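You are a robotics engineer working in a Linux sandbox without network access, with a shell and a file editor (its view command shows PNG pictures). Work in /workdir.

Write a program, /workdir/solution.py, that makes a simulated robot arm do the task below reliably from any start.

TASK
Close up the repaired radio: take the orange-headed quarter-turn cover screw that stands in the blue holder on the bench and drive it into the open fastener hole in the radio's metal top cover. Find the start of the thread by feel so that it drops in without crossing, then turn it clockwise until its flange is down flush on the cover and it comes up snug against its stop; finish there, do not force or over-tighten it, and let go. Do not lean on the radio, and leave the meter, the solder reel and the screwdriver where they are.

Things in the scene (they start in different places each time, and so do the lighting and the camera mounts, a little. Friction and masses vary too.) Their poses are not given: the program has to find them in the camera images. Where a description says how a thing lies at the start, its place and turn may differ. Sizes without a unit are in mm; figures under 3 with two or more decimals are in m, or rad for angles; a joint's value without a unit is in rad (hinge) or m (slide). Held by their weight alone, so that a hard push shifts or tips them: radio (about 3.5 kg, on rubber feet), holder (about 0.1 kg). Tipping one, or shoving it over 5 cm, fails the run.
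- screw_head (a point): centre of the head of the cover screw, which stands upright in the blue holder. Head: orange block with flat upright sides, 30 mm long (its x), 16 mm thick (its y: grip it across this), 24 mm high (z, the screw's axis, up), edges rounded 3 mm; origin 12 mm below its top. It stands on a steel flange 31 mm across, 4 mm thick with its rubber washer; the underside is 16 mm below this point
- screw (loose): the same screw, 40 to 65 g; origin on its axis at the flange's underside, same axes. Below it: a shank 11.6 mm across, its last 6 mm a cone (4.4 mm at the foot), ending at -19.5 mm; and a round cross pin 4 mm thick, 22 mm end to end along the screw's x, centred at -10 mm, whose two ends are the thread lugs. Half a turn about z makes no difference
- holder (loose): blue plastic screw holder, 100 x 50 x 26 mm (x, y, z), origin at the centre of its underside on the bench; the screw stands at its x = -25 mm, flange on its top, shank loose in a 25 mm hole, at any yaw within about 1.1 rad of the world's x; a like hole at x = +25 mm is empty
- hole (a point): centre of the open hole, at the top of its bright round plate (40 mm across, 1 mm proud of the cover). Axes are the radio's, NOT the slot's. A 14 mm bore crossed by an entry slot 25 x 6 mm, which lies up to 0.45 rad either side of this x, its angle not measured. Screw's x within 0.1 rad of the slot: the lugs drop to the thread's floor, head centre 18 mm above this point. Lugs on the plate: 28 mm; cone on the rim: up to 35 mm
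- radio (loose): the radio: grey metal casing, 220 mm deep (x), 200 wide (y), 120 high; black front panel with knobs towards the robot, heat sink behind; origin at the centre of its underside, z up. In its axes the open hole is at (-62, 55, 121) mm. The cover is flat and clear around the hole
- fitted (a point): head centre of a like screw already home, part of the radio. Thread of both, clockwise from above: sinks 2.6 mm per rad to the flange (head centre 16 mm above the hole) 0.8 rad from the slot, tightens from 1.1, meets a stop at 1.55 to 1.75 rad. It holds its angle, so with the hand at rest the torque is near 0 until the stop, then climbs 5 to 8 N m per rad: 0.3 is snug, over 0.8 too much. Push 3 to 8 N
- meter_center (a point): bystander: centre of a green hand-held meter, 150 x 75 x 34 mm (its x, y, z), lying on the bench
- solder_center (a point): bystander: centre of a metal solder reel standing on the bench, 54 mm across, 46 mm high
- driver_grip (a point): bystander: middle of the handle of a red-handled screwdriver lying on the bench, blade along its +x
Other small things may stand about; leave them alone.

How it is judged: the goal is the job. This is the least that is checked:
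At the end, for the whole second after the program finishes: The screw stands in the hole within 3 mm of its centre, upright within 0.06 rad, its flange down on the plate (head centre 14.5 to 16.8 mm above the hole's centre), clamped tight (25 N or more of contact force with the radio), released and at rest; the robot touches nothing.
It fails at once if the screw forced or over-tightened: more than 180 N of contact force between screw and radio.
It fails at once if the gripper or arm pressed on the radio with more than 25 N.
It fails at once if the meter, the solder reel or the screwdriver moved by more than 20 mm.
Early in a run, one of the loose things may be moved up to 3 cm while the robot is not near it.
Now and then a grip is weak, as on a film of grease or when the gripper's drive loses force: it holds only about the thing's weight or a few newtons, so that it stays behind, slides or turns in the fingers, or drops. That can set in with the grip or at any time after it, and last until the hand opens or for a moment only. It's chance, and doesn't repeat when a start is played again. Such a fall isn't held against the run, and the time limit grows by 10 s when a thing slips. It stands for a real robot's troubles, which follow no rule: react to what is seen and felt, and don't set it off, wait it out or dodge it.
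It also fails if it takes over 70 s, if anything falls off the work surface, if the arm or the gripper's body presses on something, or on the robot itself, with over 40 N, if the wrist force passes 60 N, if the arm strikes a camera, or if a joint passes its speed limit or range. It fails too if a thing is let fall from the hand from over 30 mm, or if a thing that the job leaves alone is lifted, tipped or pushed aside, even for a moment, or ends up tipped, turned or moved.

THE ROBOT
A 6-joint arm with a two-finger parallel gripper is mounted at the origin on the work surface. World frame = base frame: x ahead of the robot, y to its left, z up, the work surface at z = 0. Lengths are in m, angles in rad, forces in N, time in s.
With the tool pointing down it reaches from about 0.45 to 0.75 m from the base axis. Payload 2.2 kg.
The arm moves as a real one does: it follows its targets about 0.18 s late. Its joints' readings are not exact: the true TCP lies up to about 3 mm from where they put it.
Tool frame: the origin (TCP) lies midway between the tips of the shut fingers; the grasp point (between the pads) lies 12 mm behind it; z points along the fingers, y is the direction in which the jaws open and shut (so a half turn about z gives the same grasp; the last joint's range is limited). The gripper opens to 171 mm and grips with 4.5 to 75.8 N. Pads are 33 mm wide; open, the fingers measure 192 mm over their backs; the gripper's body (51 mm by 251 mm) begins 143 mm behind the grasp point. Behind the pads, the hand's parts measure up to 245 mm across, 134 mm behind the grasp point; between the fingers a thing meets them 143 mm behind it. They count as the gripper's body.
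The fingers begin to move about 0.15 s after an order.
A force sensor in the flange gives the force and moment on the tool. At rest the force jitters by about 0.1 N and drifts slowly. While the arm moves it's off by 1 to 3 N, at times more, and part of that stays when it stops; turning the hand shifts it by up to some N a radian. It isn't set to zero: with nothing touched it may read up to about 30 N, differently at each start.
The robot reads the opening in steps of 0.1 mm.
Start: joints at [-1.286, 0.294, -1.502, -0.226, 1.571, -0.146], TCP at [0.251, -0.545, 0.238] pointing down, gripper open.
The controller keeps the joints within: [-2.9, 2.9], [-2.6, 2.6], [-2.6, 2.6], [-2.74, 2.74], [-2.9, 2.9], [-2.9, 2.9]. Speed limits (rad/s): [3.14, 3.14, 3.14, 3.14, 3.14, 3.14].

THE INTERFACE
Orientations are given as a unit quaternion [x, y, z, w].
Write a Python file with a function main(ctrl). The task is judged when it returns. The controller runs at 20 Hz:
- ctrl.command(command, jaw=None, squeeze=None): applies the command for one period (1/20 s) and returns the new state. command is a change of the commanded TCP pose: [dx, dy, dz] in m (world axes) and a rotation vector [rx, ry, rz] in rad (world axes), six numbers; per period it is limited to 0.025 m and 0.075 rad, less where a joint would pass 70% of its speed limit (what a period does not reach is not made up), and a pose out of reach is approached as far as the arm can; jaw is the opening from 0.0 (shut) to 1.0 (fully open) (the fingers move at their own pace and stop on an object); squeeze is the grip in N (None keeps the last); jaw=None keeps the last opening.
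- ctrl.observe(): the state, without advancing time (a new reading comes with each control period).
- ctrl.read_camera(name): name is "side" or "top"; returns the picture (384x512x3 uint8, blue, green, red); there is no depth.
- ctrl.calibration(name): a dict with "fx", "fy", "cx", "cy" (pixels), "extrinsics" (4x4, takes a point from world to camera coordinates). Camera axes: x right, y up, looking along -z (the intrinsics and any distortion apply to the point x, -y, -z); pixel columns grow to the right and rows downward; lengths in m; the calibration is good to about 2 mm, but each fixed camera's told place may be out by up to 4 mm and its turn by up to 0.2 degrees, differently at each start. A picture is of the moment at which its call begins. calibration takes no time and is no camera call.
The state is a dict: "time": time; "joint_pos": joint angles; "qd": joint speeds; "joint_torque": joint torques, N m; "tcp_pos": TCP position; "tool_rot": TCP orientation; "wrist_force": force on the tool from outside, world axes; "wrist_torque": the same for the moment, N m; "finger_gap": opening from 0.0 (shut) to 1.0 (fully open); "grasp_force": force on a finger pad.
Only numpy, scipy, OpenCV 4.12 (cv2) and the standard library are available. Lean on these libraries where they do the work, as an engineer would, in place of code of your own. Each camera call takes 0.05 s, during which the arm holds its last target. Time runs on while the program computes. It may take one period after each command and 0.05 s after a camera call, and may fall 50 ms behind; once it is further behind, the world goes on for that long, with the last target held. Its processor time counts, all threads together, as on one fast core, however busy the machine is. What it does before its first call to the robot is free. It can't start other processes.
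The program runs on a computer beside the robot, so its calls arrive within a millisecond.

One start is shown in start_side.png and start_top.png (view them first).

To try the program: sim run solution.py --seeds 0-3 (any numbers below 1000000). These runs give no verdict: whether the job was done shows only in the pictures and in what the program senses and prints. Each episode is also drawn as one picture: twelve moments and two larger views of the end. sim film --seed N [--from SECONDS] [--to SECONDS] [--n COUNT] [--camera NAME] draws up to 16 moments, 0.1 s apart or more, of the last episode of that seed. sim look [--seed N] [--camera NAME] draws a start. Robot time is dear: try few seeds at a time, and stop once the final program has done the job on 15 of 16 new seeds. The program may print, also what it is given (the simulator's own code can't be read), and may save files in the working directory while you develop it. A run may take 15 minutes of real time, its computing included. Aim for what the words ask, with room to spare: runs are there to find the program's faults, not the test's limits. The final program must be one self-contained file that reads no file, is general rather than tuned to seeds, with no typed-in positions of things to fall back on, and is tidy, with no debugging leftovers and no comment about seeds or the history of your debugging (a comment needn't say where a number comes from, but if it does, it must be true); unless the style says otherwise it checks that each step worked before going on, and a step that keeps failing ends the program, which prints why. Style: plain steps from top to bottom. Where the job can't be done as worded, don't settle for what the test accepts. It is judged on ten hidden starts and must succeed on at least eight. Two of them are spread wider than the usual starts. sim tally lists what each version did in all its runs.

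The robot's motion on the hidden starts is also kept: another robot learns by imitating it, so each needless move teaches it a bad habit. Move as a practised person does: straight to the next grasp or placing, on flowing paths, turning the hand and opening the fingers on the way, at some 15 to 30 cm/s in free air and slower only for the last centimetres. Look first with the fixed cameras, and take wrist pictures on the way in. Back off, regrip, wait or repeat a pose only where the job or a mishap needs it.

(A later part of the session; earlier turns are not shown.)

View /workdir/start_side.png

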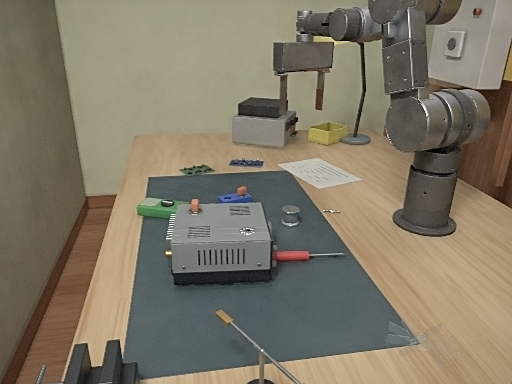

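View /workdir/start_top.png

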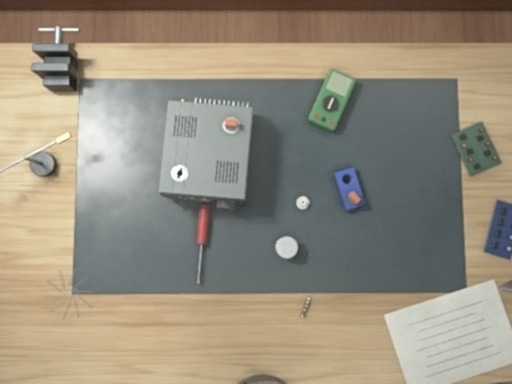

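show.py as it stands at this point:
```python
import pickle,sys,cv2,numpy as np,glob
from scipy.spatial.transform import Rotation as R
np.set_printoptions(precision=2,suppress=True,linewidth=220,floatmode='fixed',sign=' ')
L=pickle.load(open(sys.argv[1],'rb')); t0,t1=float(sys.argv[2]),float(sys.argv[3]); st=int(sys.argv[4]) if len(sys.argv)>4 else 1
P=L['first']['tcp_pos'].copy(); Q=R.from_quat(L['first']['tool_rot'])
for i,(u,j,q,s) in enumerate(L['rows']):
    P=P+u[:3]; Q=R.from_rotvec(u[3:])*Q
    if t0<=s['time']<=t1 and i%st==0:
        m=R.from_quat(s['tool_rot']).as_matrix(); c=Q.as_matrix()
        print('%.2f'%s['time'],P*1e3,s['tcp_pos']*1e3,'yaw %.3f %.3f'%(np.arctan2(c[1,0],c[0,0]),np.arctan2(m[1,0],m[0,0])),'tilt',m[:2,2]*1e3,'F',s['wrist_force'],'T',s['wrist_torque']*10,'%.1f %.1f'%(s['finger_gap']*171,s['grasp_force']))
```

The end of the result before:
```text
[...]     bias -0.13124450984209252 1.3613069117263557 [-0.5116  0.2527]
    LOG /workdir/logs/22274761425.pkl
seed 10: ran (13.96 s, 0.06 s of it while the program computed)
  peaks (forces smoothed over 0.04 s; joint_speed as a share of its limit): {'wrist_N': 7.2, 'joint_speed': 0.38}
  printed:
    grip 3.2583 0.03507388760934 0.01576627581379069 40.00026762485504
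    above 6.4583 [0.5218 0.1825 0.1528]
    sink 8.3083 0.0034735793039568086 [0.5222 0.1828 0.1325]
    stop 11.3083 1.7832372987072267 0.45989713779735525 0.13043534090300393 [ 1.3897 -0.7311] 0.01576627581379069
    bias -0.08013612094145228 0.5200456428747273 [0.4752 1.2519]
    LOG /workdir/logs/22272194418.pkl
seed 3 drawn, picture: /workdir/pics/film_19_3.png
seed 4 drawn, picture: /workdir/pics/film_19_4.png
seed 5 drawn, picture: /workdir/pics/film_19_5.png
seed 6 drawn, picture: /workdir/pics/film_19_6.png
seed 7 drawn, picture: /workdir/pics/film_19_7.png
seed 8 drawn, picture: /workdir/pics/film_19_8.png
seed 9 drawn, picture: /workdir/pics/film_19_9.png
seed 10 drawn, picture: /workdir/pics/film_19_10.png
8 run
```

```bash
cd /workdir; python3 show.py logs/22251613391.pkl 2.9 5;echo; python3 show.py logs/22268706217.pkl 3.1 5; echo;  python3 show.py logs/22255393590.pkl 7.9 13 2; echo; python3 show.py logs/22253615089.pkl 0 11 4
```

View /workdir/pics/film_19_3.png

View /workdir/pics/film_19_8.png

```text
2.90 [ 432.69 -183.47   28.18] [ 434.33 -188.92   37.16] yaw -2.450 -2.450 tilt [-0.01  0.29] F [ 3.95 -1.53 -0.04] T [ 0.22 -0.40  0.20] 46.0 0.0
2.95 [ 432.69 -183.47   28.18] [ 434.24 -188.84   36.08] yaw -2.450 -2.450 tilt [-0.27  0.47] F [ 3.82 -1.36 -0.14] T [ 0.05 -0.34  0.44] 46.0 0.0
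3.00 [ 432.69 -183.47   28.18] [ 434.36 -188.90   35.59] yaw -2.450 -2.450 tilt [ 0.06  0.24] F [ 3.96 -1.47  0.15] T [ 0.17 -0.50  0.21] 43.2 0.0
3.05 [ 432.69 -183.47   28.18] [ 434.52 -189.03   35.42] yaw -2.450 -2.450 tilt [ 0.51 -0.18] F [ 4.17 -1.43  0.37] T [-0.12 -0.68  0.11] 38.2 0.0
3.10 [ 432.69 -183.47   28.18] [ 434.63 -189.10   35.33] yaw -2.450 -2.450 tilt [ 0.84 -0.44] F [ 4.04 -1.58  0.41] T [-0.08 -0.45  0.18] 32.3 0.0
3.15 [ 432.69 -183.47   28.18] [ 434.65 -189.11   35.23] yaw -2.450 -2.450 tilt [ 0.93 -0.52] F [ 4.31 -1.40  0.40] T [ 0.20 -0.57  0.26] 26.0 0.0
3.20 [ 432.69 -183.47   28.18] [ 434.61 -189.09   35.11] yaw -2.450 -2.450 tilt [ 0.87 -0.50] F [ 4.37 -1.36  0.40] T [ 0.05 -0.45  0.51] 19.8 0.0
3.25 [ 432.69 -183.47   28.18] [ 434.60 -189.11   35.04] yaw -2.450 -2.450 tilt [ 0.84 -0.56] F [ 3.99 -1.29  1.18] T [ 0.52  0.58  0.17] 15.8 40.0
3.30 [ 432.69 -183.47   28.18] [ 434.62 -189.11   35.01] yaw -2.450 -2.450 tilt [ 0.89 -0.65] F [ 3.56 -1.17  2.18] T [ 1.33  1.90  0.42] 15.8 40.0
3.35 [ 432.69 -183.47   29.11] [ 434.63 -189.13   35.01] yaw -2.448 -2.450 tilt [ 0.95 -0.68] F [ 3.42 -1.08  2.62] T [ 1.39  1.79  0.19] 15.8 40.0
3.40 [ 432.69 -183.47   30.03] [ 434.63 -189.13   35.01] yaw -2.443 -2.450 tilt [ 0.95 -0.70] F [ 3.57 -1.22  2.23] T [ 1.24  1.59  0.34] 15.8 40.0
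3.45 [ 432.69 -183.47   31.20] [ 434.58 -189.10   35.04] yaw -2.435 -2.449 tilt [ 0.78 -0.45] F [ 4.58 -1.97  0.85] T [-0.64 -2.08  0.25] 15.9 9.5
3.50 [ 432.69 -183.47   33.46] [ 433.99 -188.74   35.04] yaw -2.425 -2.445 tilt [-0.76  0.48] F [ 4.33 -2.03  0.11] T [-0.26 -1.11  0.26] 15.9 1.8
3.55 [ 432.69 -183.46   36.44] [ 433.33 -188.25   35.41] yaw -2.411 -2.440 tilt [-2.43  1.66] F [ 3.88 -0.90 -0.16] T [-0.16 -1.08  0.38] 15.9 1.2
3.60 [ 432.69 -183.45   40.06] [ 432.96 -188.07   36.69] yaw -2.394 -2.432 tilt [-3.18  2.06] F [ 3.61 -1.36 -0.37] T [-0.60 -0.85  0.17] 15.9 1.1
3.65 [ 432.69 -183.42   44.33] [ 432.93 -187.96   38.81] yaw -2.375 -2.422 tilt [-3.25  2.26] F [ 4.01 -1.73 -0.56] T [ 0.42 -0.50  0.25] 15.9 1.1
3.70 [ 432.69 -183.37   49.27] [ 433.09 -188.09   41.78] yaw -2.353 -2.409 tilt [-2.89  2.00] F [ 3.90 -1.12 -1.07] T [ 0.56 -0.11  0.30] 15.9 1.1
3.75 [ 432.70 -183.26   54.86] [ 433.38 -188.28   45.49] yaw -2.328 -2.393 tilt [-2.24  1.55] F [ 3.68 -0.54 -0.44] T [ 0.50 -0.37  0.16] 15.9 1.1
3.80 [ 432.71 -183.07   61.11] [ 433.64 -188.39   49.78] yaw -2.302 -2.375 tilt [-1.63  1.14] F [ 4.50 -0.24 -0.91] T [ 0.12 -0.51  0.29] 15.9 1.1
3.85 [ 432.72 -182.75   68.01] [ 433.69 -188.38   54.50] yaw -2.272 -2.355 tilt [-1.51  1.02] F [ 3.31 -1.56 -0.84] T [ 0.16 -0.53  0.18] 14.8 0.0
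3.90 [ 432.74 -182.23   75.57] [ 433.67 -188.22   59.77] yaw -2.241 -2.332 tilt [-1.61  1.08] F [ 4.34 -1.19 -0.42] T [ 0.09 -0.50  0.37] 5.4 0.0

3.11 [ 552.04 -309.30   28.18] [ 554.00 -314.93   35.28] yaw 0.204 0.204 tilt [ 0.87 -0.61] F [ 4.88  0.60  7.01] T [ 0.79  1.06 -0.46] 26.0 0.0
3.16 [ 552.04 -309.30   28.18] [ 553.96 -314.94   35.16] yaw 0.204 0.204 tilt [ 0.79 -0.67] F [ 5.37  1.04  7.09] T [-0.17  0.58 -0.57] 19.8 0.3
3.21 [ 552.04 -309.30   28.18] [ 553.93 -315.03   35.13] yaw 0.204 0.204 tilt [ 0.76 -0.83] F [ 4.68  0.90  8.02] T [ 0.90  1.45 -0.54] 15.8 40.0
3.26 [ 552.04 -309.30   28.18] [ 553.94 -315.03   35.12] yaw 0.204 0.204 tilt [ 0.73 -0.93] F [ 4.46  0.97  8.67] T [ 1.40  2.93 -0.56] 15.8 40.0
3.31 [ 552.04 -309.30   29.56] [ 553.95 -315.03   35.12] yaw 0.204 0.204 tilt [ 0.74 -0.96] F [ 4.32  1.18  8.91] T [ 1.51  3.17 -0.32] 15.8 40.0
3.36 [ 552.04 -309.30   31.19] [ 553.94 -315.03   35.11] yaw 0.205 0.204 tilt [ 0.79 -0.88] F [ 4.46  1.11  8.89] T [ 2.03  3.08 -0.37] 15.8 40.0
3.41 [ 552.04 -309.30   34.89] [ 553.86 -314.93   35.12] yaw 0.205 0.204 tilt [ 0.48 -0.58] F [ 5.94  0.03  7.83] T [-0.51 -0.37 -0.50] 15.9 7.1
3.46 [ 552.04 -309.28   40.03] [ 552.93 -314.30   35.15] yaw 0.206 0.204 tilt [-1.98  1.20] F [ 4.80  0.89  6.11] T [-0.21  0.42 -0.51] 15.9 1.9
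3.51 [ 552.04 -309.24   46.67] [ 551.94 -313.53   36.21] yaw 0.208 0.205 tilt [-4.54  3.18] F [ 4.85  0.62  5.13] T [-0.07  0.82 -0.41] 15.9 1.5
3.56 [ 552.04 -309.12   54.79] [ 551.52 -313.19   39.26] yaw 0.209 0.206 tilt [-5.63  4.04] F [ 4.71  1.21  4.58] T [ 0.29  1.19 -0.35] 15.9 1.5
3.61 [ 552.05 -308.83   64.38] [ 551.81 -313.28   44.47] yaw 0.211 0.207 tilt [-4.95  3.88] F [ 4.27  1.40  5.40] T [ 1.62  1.03 -0.55] 15.9 1.5
3.66 [ 552.05 -308.20   75.45] [ 552.34 -313.66   51.47] yaw 0.213 0.208 tilt [-3.69  2.82] F [ 5.74  0.81  5.97] T [ 1.00  0.87 -0.52] 15.9 1.4
3.71 [ 552.06 -306.98   87.95] [ 552.73 -314.01   59.72] yaw 0.215 0.209 tilt [-2.63  1.81] F [ 5.88 -0.40  6.46] T [ 0.33  0.72 -0.59] 8.8 0.0

7.90 [ 441.73  189.42  125.88] [ 443.51  184.31  134.45] yaw -0.147 -0.147 tilt [ 0.51  0.89] F [ 0.84 -9.76 -1.82] T [-4.20 -1.05  1.89] 15.8 40.0
8.00 [ 441.74  189.54  124.68] [ 443.39  184.35  133.14] yaw -0.147 -0.147 tilt [ 0.17  0.89] F [ 0.97 -9.67 -2.25] T [-3.86 -1.24  1.73] 15.8 40.0
8.10 [ 441.74  189.66  123.48] [ 443.83  184.41  132.37] yaw -0.147 -0.147 tilt [ 1.43  0.84] F [-0.27 -9.87  1.62] T [-4.86  1.90  1.78] 15.8 40.0
8.20 [ 441.61  189.74  125.14] [ 444.48  184.44  132.17] yaw -0.192 -0.151 tilt [ 3.11  0.72] F [ -1.20 -10.19   4.76] T [-5.59  3.47  1.80] 15.8 40.0
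8.30 [ 441.48  189.80  125.29] [ 444.52  184.52  132.23] yaw -0.297 -0.180 tilt [ 3.31  0.71] F [ 0.46 -9.77  3.91] T [-5.16 -0.26  1.67] 15.8 40.0
8.40 [ 441.48  189.85  125.35] [ 444.48  184.26  132.14] yaw -0.417 -0.249 tilt [ 3.24 -0.21] F [  0.88 -10.42   2.03] T [-6.98 -0.64  1.19] 15.8 40.0
8.50 [ 441.47  189.85  125.31] [ 444.30  184.17  131.98] yaw -0.537 -0.347 tilt [ 2.77 -0.59] F [  0.69 -10.12   2.47] T [-6.71 -1.03  0.70] 15.8 40.0
8.60 [ 441.48  189.87  125.10] [ 444.18  184.27  131.89] yaw -0.657 -0.458 tilt [ 2.45 -0.42] F [ 1.20 -8.61  2.10] T [-5.64 -1.42  0.34] 15.8 40.0
8.70 [ 441.50  189.88  124.90] [ 443.97  184.11  131.66] yaw -0.777 -0.574 tilt [ 1.86 -0.86] F [  2.43 -11.03   0.29] T [-6.94 -0.39 -0.23] 15.8 40.0
8.80 [ 441.50  189.88  124.69] [ 443.74  184.13  131.45] yaw -0.897 -0.693 tilt [ 1.34 -0.77] F [ 2.16 -8.87 -0.03] T [-5.61 -1.61 -0.81] 15.8 40.0
8.90 [ 441.52  189.93  124.45] [ 443.50  184.18  131.25] yaw -1.017 -0.812 tilt [ 0.83 -0.62] F [ 2.49 -9.20 -0.63] T [-4.82 -2.32 -1.50] 15.8 40.0
9.00 [ 441.59  190.03  123.25] [ 443.37  184.33  130.98] yaw -1.137 -0.932 tilt [ 0.61 -0.43] F [ 1.67 -9.14 -0.90] T [-3.65 -2.29 -1.70] 15.8 40.0
9.10 [ 441.66  190.17  123.66] [ 443.64  184.39  130.51] yaw -1.257 -1.052 tilt [ 1.29 -0.45] F [ 0.68 -9.11  0.75] T [-3.95 -1.87 -2.37] 15.8 40.0
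9.20 [ 441.74  190.29  123.57] [ 444.07  184.43  130.47] yaw -1.377 -1.172 tilt [ 2.23 -0.56] F [ 2.90 -9.39  1.17] T [-4.95 -3.53 -2.72] 15.8 40.0
9.30 [ 441.88  190.38  123.40] [ 444.17  184.50  130.47] yaw -1.497 -1.292 tilt [ 2.48 -0.60] F [ 3.07 -9.27  1.71] T [-5.13 -4.09 -2.79] 15.8 40.0
9.40 [ 442.05  190.46  123.39] [ 444.30  184.56  130.44] yaw -1.574 -1.408 tilt [ 2.73 -0.65] F [ 4.03 -8.48  1.06] T [-5.49 -4.67 -3.09] 15.8 40.0
9.50 [ 442.22  190.52  123.36] [ 444.41  184.61  130.40] yaw -1.611 -1.501 tilt [ 2.91 -0.74] F [  3.06 -10.05   3.35] T [-6.29 -2.73 -2.73] 15.8 40.0
9.60 [ 442.26  190.54  123.50] [ 444.55  184.63  130.39] yaw -1.636 -1.564 tilt [ 2.94 -0.90] F [  2.88 -10.07   4.50] T [-6.74 -1.42 -2.71] 15.8 40.0
9.70 [ 442.28  190.54  123.63] [ 444.63  184.64  130.41] yaw -1.661 -1.606 tilt [ 2.94 -0.98] F [ 3.78 -9.14  2.76] T [-6.35 -2.71 -2.86] 15.8 40.0
9.80 [ 442.36  190.57  123.41] [ 444.66  184.63  130.42] yaw -1.686 -1.638 tilt [ 2.94 -1.00] F [ 4.03 -9.72  1.67] T [-6.33 -3.62 -2.92] 15.8 40.0
9.90 [ 442.45  190.58  123.51] [ 444.73  184.65  130.39] yaw -1.711 -1.666 tilt [ 2.83 -1.11] F [ 2.81 -9.13  3.30] T [-7.21 -1.39 -2.65] 15.8 40.0
10.00 [ 442.45  190.58  123.59] [ 444.78  184.66  130.38] yaw -1.736 -1.693 tilt [ 2.54 -1.27] F [ 3.26 -9.83  3.37] T [-7.38 -2.26 -2.86] 15.8 40.0
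10.10 [ 442.52  190.57  123.64] [ 444.80  184.67  130.39] yaw -1.761 -1.718 tilt [ 2.35 -1.25] F [ 4.25 -9.66  2.84] T [-7.54 -4.60 -2.80] 15.8 40.0
10.20 [ 442.71  190.54  123.56] [ 444.78  184.69  130.38] yaw -1.786 -1.744 tilt [ 2.01 -1.16] F [  4.51 -10.05   3.00] T [-8.53 -4.83 -2.67] 15.8 40.0
10.30 [ 442.86  190.46  123.75] [ 444.79  184.75  130.36] yaw -1.811 -1.768 tilt [ 1.73 -1.09] F [  3.26 -10.70   4.19] T [-9.67 -1.09 -2.65] 15.8 40.0
10.40 [ 442.86  190.36  124.08] [ 444.78  184.80  130.36] yaw -1.836 -1.793 tilt [ 1.43 -1.03] F [  2.76 -10.67   4.81] T [-9.47 -0.43 -2.58] 15.8 40.0
10.50 [ 442.86  190.29  124.15] [ 444.73  184.83  130.37] yaw -1.861 -1.818 tilt [ 1.05 -0.98] F [ 3.33 -9.45  4.46] T [-8.53 -1.13 -2.36] 15.8 40.0
10.60 [ 442.88  190.25  124.24] [ 444.70  184.86  130.38] yaw -1.886 -1.843 tilt [ 0.77 -0.95] F [  3.43 -10.22   4.07] T [-8.82 -1.99 -2.05] 15.8 40.0
10.70 [ 442.94  190.19  124.30] [ 444.68  184.86  130.38] yaw -1.911 -1.867 tilt [ 0.58 -0.99] F [  3.71 -10.50   4.06] T [-8.49 -3.28 -1.83] 15.8 40.0
10.80 [ 443.07  190.13  124.40] [ 444.69  184.84  130.39] yaw -1.936 -1.892 tilt [ 0.44 -1.07] F [  4.71 -10.17   3.73] T [-8.31 -4.83 -1.07] 15.8 40.0
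10.90 [ 443.29  190.07  124.44] [ 444.70  184.81  130.41] yaw -1.961 -1.916 tilt [ 0.27 -1.18] F [  4.69 -10.35   2.80] T [-8.14 -7.17 -0.45] 15.8 40.0
11.00 [ 443.63  190.02  124.32] [ 444.73  184.78  130.42] yaw -1.986 -1.942 tilt [-0.08 -0.90] F [  5.76 -10.14   1.73] T [-8.13 -8.25  0.48] 15.8 40.0
11.10 [ 444.02  189.96  124.21] [ 444.79  184.73  130.44] yaw -2.011 -1.967 tilt [-0.38 -0.49] F [ 5.81 -9.89  0.60] T [-7.98 -7.69  1.18] 15.8 40.0
11.20 [ 444.32  189.92  123.88] [ 444.91  184.70  130.41] yaw -2.036 -1.992 tilt [-0.64 -0.20] F [  3.51 -10.62   2.61] T [-9.07 -0.42  2.21] 15.8 40.0
11.30 [ 444.16  189.80  124.60] [ 445.11  184.71  130.35] yaw -2.061 -2.017 tilt [-0.87 -0.10] F [ -0.54 -10.72   6.81] T [-11.08  10.51   3.31] 15.8 40.0
11.40 [ 443.63  189.60  124.77] [ 445.16  184.68  130.37] yaw -2.086 -2.041 tilt [-1.07 -0.04] F [  1.14 -10.48   4.77] T [-9.84  6.21  4.63] 15.8 40.0
11.50 [ 443.40  189.49  124.87] [ 445.49  184.23  130.51] yaw -2.111 -2.071 tilt [-0.53 -0.37] F [ 9.39 -9.40 -4.52] T [ -6.13 -21.05  -3.43] 15.8 40.0
11.60 [ 444.91  189.66  123.67] [ 445.74  184.12  130.62] yaw -2.136 -2.096 tilt [-0.20  0.26] F [13.87 -7.39 -8.72] T [ -1.13 -34.19  -3.62] 15.8 40.0
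11.70 [ 446.69  189.98  122.47] [ 446.06  184.25  130.51] yaw -2.161 -2.121 tilt [-0.02  0.55] F [ 7.39 -9.11  0.03] T [ -4.96 -14.23  -3.25] 15.8 40.0
11.80 [ 446.64  189.92  124.77] [ 446.80  184.66  130.22] yaw -2.186 -2.145 tilt [-0.44  0.63] F [ -8.66 -12.87  17.22] T [-14.42  32.88  -2.57] 15.8 40.0
11.90 [ 444.73  189.50  126.28] [ 447.01  184.80  130.29] yaw -2.211 -2.169 tilt [-1.51  0.74] F [ -4.16 -12.00  11.03] T [-11.59  21.73  -1.49] 15.8 40.0
12.00 [ 444.27  189.42  125.29] [ 446.67  184.63  130.61] yaw -2.236 -2.194 tilt [-2.04  0.95] F [ 13.77  -7.81 -11.58] T [  0.07 -31.84  -0.72] 15.8 40.0
12.10 [ 445.95  189.82  124.09] [ 446.17  184.44  130.65] yaw -2.261 -2.219 tilt [-2.23  0.79] F [ 13.55  -7.66 -11.18] T [ -0.50 -31.17  -0.19] 15.8 40.0
12.20 [ 447.49  190.16  122.89] [ 446.42  184.53  130.50] yaw -2.286 -2.243 tilt [-1.97  0.72] F [ 5.97 -9.77 -0.06] T [-5.88 -7.43  0.33] 15.8 40.0

0.20 [ 249.81 -538.44  232.02] [ 248.93 -539.78  232.20] yaw -1.137 -1.140 tilt [-4.30 15.05] F [-4.03 10.47  1.11] T [ 3.20  1.50 -3.44] 171.0 0.0
0.40 [ 258.38 -525.46  230.37] [ 251.72 -539.50  235.26] yaw -1.075 -1.124 tilt [-2.07  6.66] F [-4.43 10.28  1.26] T [ 2.83  1.99 -3.79] 163.2 0.0
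0.60 [ 279.45 -493.57  225.93] [ 263.82 -523.63  234.71] yaw -0.945 -1.049 tilt [-1.00  2.73] F [-4.46  9.92  1.78] T [ 2.51  2.44 -3.35] 138.4 0.0
0.80 [ 308.51 -449.57  218.67] [ 286.83 -489.83  230.42] yaw -0.764 -0.912 tilt [-0.69  1.81] F [-6.44  9.67  2.37] T [ 3.13  2.20 -3.54] 113.1 0.0
1.00 [ 337.64 -405.47  209.60] [ 315.28 -447.38  223.67] yaw -0.550 -0.727 tilt [-0.26  0.78] F [-5.68 11.38  1.88] T [ 3.19  2.38 -3.88] 87.8 0.0
1.20 [ 366.49 -361.79  197.98] [ 344.23 -403.72  214.52] yaw -0.322 -0.514 tilt [ 0.09  0.07] F [-5.28 10.82  3.02] T [ 2.93  2.43 -4.32] 62.5 0.0
1.40 [ 394.74 -319.02  182.30] [ 372.96 -360.43  202.47] yaw -0.096 -0.287 tilt [ 0.56 -0.55] F [-7.21 10.10  1.27] T [ 3.10  2.47 -4.23] 46.6 0.0
1.60 [ 421.42 -278.63  159.43] [ 401.23 -318.51  186.69] yaw 0.110 -0.066 tilt [ 2.36 -2.35] F [-8.90  8.55  3.26] T [ 2.88  2.52 -4.29] 46.0 0.0
1.85 [ 442.79 -246.13  123.21] [ 429.22 -277.70  161.23] yaw 0.284 0.147 tilt [ 4.95 -4.15] F [-8.21  9.27  3.55] T [ 2.64  2.30 -4.05] 46.0 0.0
2.05 [ 451.26 -233.01   80.64] [ 446.55 -251.07  124.00] yaw 0.408 0.302 tilt [ 3.82 -2.41] F [-8.55 10.88  0.95] T [ 3.52  2.24 -3.95] 46.0 0.0
2.30 [ 453.86 -229.90   51.52] [ 454.24 -238.60   82.84] yaw 0.455 0.417 tilt [ 2.63 -1.64] F [-7.95  9.96  2.32] T [ 2.34  2.29 -3.65] 46.0 0.0
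2.50 [ 455.58 -228.46   38.36] [ 456.05 -234.79   57.79] yaw 0.456 0.450 tilt [ 0.14  0.25] F [-7.35  7.98  1.44] T [ 2.37  2.55 -3.41] 46.0 0.0
2.70 [ 455.61 -228.43   30.24] [ 457.80 -234.19   45.49] yaw 0.456 0.456 tilt [ 1.74 -0.96] F [-8.06  9.71  1.90] T [ 2.10  2.58 -3.67] 46.0 0.0
2.90 [ 455.61 -228.43   28.18] [ 457.31 -233.78   37.00] yaw 0.456 0.456 tilt [ 0.14  0.22] F [-8.31  8.81  0.95] T [ 2.33  2.62 -3.56] 46.0 0.0
3.10 [ 455.61 -228.43   28.18] [ 457.56 -234.03   35.31] yaw 0.456 0.456 tilt [ 0.83 -0.52] F [-7.70  9.17  1.73] T [ 2.06  2.61 -3.31] 32.3 0.0
3.30 [ 455.61 -228.43   28.18] [ 457.56 -234.06   35.02] yaw 0.456 0.456 tilt [ 0.87 -0.70] F [-8.03  9.27  3.01] T [ 3.07  3.86 -3.41] 15.8 40.0
3.50 [ 455.61 -228.42   39.81] [ 456.23 -233.15   35.16] yaw 0.433 0.452 tilt [-2.58  1.88] F [-7.39  8.82  0.17] T [ 2.10  2.46 -3.15] 15.8 40.0
3.70 [ 455.55 -227.50   74.56] [ 455.80 -232.79   51.26] yaw 0.371 0.420 tilt [-3.89  2.90] F [-8.77  9.15 -0.78] T [ 2.42  2.39 -3.78] 15.8 40.0
3.90 [ 454.93 -217.16  126.73] [ 455.89 -230.78   88.93] yaw 0.278 0.353 tilt [-4.08  2.73] F [-8.04  9.48 -0.75] T [ 2.23  2.40 -3.90] 15.8 40.0
4.10 [ 452.92 -183.90  169.65] [ 456.55 -216.85  139.38] yaw 0.164 0.257 tilt [ 0.08 -0.70] F [-8.02  7.49  0.91] T [ 1.70  2.24 -3.90] 15.8 40.0
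4.30 [ 449.95 -134.70  193.59] [ 454.74 -180.83  178.77] yaw 0.037 0.143 tilt [ 1.99 -1.70] F [-8.08 10.13  2.11] T [ 2.12  2.46 -4.01] 15.8 40.0
4.55 [447.42 -81.15 205.22] [ 451.63 -124.60  205.02] yaw -0.095 -0.001 tilt [ 4.41 -3.03] F [-8.77  8.43  1.23] T [ 1.26  2.79 -4.33] 15.8 40.0
4.75 [448.86 -27.04 209.78] [449.96 -77.54 212.91] yaw -0.228 -0.119 tilt [ 2.55 -1.50] F [-7.27  9.18  1.66] T [ 2.54  2.93 -4.43] 15.8 40.0
4.95 [ 452.58   26.96  209.25] [451.83 -24.71 216.69] yaw -0.351 -0.246 tilt [ 3.08 -1.25] F [-7.05 10.53  1.28] T [ 2.95  2.40 -4.33] 15.8 40.0
5.15 [ 456.07   80.69  203.50] [ 454.33   29.04  215.00] yaw -0.451 -0.363 tilt [ 1.29 -0.60] F [-5.44 10.52  0.05] T [ 3.08  2.23 -4.36] 15.8 40.0
5.35 [ 457.24  126.77  190.61] [ 457.36   81.54  208.13] yaw -0.513 -0.455 tilt [ 1.35 -0.28] F [-5.10 10.97 -0.05] T [ 3.66  2.56 -4.42] 15.8 40.0
5.60 [ 456.06  149.28  170.06] [ 457.80  129.39  190.16] yaw -0.528 -0.514 tilt [ 0.94  0.18] F [-6.07 11.71  0.89] T [ 4.69  2.36 -4.28] 15.8 40.0
5.80 [ 454.97  151.17  156.18] [ 456.91  142.44  174.61] yaw -0.528 -0.525 tilt [ 1.13 -0.11] F [-6.96 10.94  0.93] T [ 3.65  2.48 -4.43] 15.8 40.0
6.00 [ 454.79  151.19  147.85] [ 456.54  144.95  162.50] yaw -0.528 -0.528 tilt [ 0.89 -0.27] F [-6.18 11.22  0.58] T [ 3.45  2.31 -4.38] 15.8 40.0
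6.20 [ 454.79  151.20  145.68] [ 456.19  145.32  154.20] yaw -0.528 -0.528 tilt [-0.69 -0.49] F [-6.21 11.07  0.87] T [ 3.37  2.42 -4.14] 15.8 40.0
6.40 [ 454.79  151.20  145.08] [ 456.67  145.66  152.71] yaw -0.528 -0.528 tilt [ 0.78 -0.07] F [-6.26 11.05  1.05] T [ 3.31  2.34 -4.31] 15.8 40.0
6.60 [ 454.79  151.20  142.68] [ 456.60  145.76  151.16] yaw -0.528 -0.528 tilt [ 0.72  0.02] F [-6.03 10.68  0.77] T [ 3.49  2.35 -4.44] 15.8 40.0
6.80 [ 454.79  151.20  140.28] [ 456.43  145.76  148.61] yaw -0.528 -0.528 tilt [ 0.06 -0.02] F [-5.74 11.10  1.04] T [ 3.36  2.23 -4.44] 15.8 40.0
7.00 [ 454.79  151.20  137.88] [ 456.42  145.89  146.23] yaw -0.528 -0.528 tilt [ 0.03  0.32] F [-6.33 11.13  1.28] T [ 4.07  2.62 -4.26] 15.8 40.0
7.20 [ 454.73  151.35  135.48] [ 456.55  146.69  144.12] yaw -0.528 -0.527 tilt [ 0.56  2.28] F [-6.82 12.32  2.90] T [ 8.64  4.76 -4.24] 15.8 40.0
7.40 [ 454.59  152.05  133.08] [ 456.09  147.18  141.36] yaw -0.528 -0.527 tilt [-0.48  2.84] F [-6.26 13.63  2.38] T [11.78  3.71 -4.34] 15.8 40.0
7.60 [ 454.51  152.96  130.68] [ 456.31  147.39  139.20] yaw -0.528 -0.528 tilt [ 0.37  1.54] F [-5.92 13.59  1.82] T [13.05  1.88 -4.09] 15.8 40.0
7.80 [ 454.57  153.86  128.28] [ 456.26  147.52  136.66] yaw -0.528 -0.528 tilt [ 0.21 -0.40] F [-5.77 13.21  1.94] T [10.62  1.62 -4.33] 15.8 40.0
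8.00 [ 454.67  154.40  125.88] [ 456.43  147.75  134.28] yaw -0.528 -0.528 tilt [ 0.46 -1.80] F [-5.18 11.83  1.55] T [ 6.75  0.66 -4.65] 15.8 40.0
8.20 [ 454.76  154.58  125.67] [ 456.85  148.01  132.23] yaw -0.528 -0.528 tilt [ 1.41 -2.54] F [-6.97 10.36  5.18] T [ 2.88  4.73 -4.34] 15.8 40.0
8.40 [ 454.49  154.43  125.51] [ 457.08  148.33  132.17] yaw -0.678 -0.561 tilt [ 1.95 -1.96] F [-6.20 10.46  4.99] T [ 1.42  2.40 -4.27] 15.8 40.0
8.60 [ 454.54  154.38  125.24] [ 456.70  148.60  131.87] yaw -0.918 -0.728 tilt [ 1.12 -1.13] F [-5.91 11.00  4.63] T [ 2.90  1.87 -4.14] 15.8 40.0
8.80 [ 454.55  154.39  124.98] [ 456.28  148.58  131.46] yaw -1.158 -0.955 tilt [ 0.17 -1.14] F [-4.43 10.49  2.52] T [ 3.28  1.41 -3.63] 15.8 40.0
9.00 [ 454.60  154.41  123.43] [ 456.08  148.64  130.87] yaw -1.398 -1.193 tilt [-0.20 -0.99] F [-3.38 11.34  3.28] T [ 3.98  1.13 -3.26] 15.8 40.0
9.20 [ 454.65  154.42  123.58] [ 456.52  148.74  130.36] yaw -1.638 -1.432 tilt [ 0.86 -0.76] F [-3.36  9.41  4.75] T [ 3.68  1.08 -2.23] 15.8 40.0
9.40 [ 454.70  154.42  123.14] [ 456.88  148.70  130.34] yaw -1.878 -1.672 tilt [ 1.71 -0.87] F [-1.88  9.36  3.96] T [ 3.02  0.75 -1.55] 15.8 40.0
9.60 [ 454.79  154.39  123.14] [ 457.18  148.68  130.30] yaw -1.955 -1.877 tilt [ 2.40 -0.94] F [-2.60  8.99  5.81] T [ 2.66  1.49 -0.13] 15.8 40.0
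9.80 [ 454.85  154.35  123.04] [ 457.30  148.67  130.28] yaw -1.955 -1.941 tilt [ 2.57 -0.98] F [-2.87  8.41  6.85] T [ 2.14  2.15  0.15] 15.8 40.0
10.00 [ 454.85  154.35  124.46] [ 456.11  148.72  129.38] yaw -1.955 -1.953 tilt [-0.88 -0.75] F [-2.49  9.21  1.50] T [ 3.48  0.75 -0.98] 18.5 0.0
10.20 [ 454.85  154.35  125.19] [ 455.47  148.79  129.46] yaw -1.955 -1.954 tilt [-2.61 -0.54] F [-2.72  8.89  1.50] T [ 3.40  1.15 -0.61] 41.7 0.0
10.40 [ 454.85  154.35  142.61] [ 455.14  148.78  133.55] yaw -1.955 -1.954 tilt [-3.99 -0.59] F [-3.59  8.90 -0.22] T [ 3.10  1.13 -0.60] 46.0 0.0
10.60 [ 454.85  154.35  174.86] [ 455.91  148.88  155.27] yaw -1.955 -1.954 tilt [-2.41 -0.41] F [-2.66  8.30  0.23] T [ 2.97  1.01 -0.79] 46.0 0.0
10.80 [ 454.85  154.35  192.28] [ 457.45  149.11  184.10] yaw -1.955 -1.954 tilt [ 3.16  0.34] F [-2.43  8.59  0.47] T [ 3.16  0.89 -0.77] 46.0 0.0
11.00 [ 454.85  154.35  194.46] [ 457.17  149.08  198.31] yaw -1.955 -1.954 tilt [ 3.19  0.35] F [-2.57  8.82  1.95] T [ 3.13  0.81 -0.73] 46.0 0.0
```

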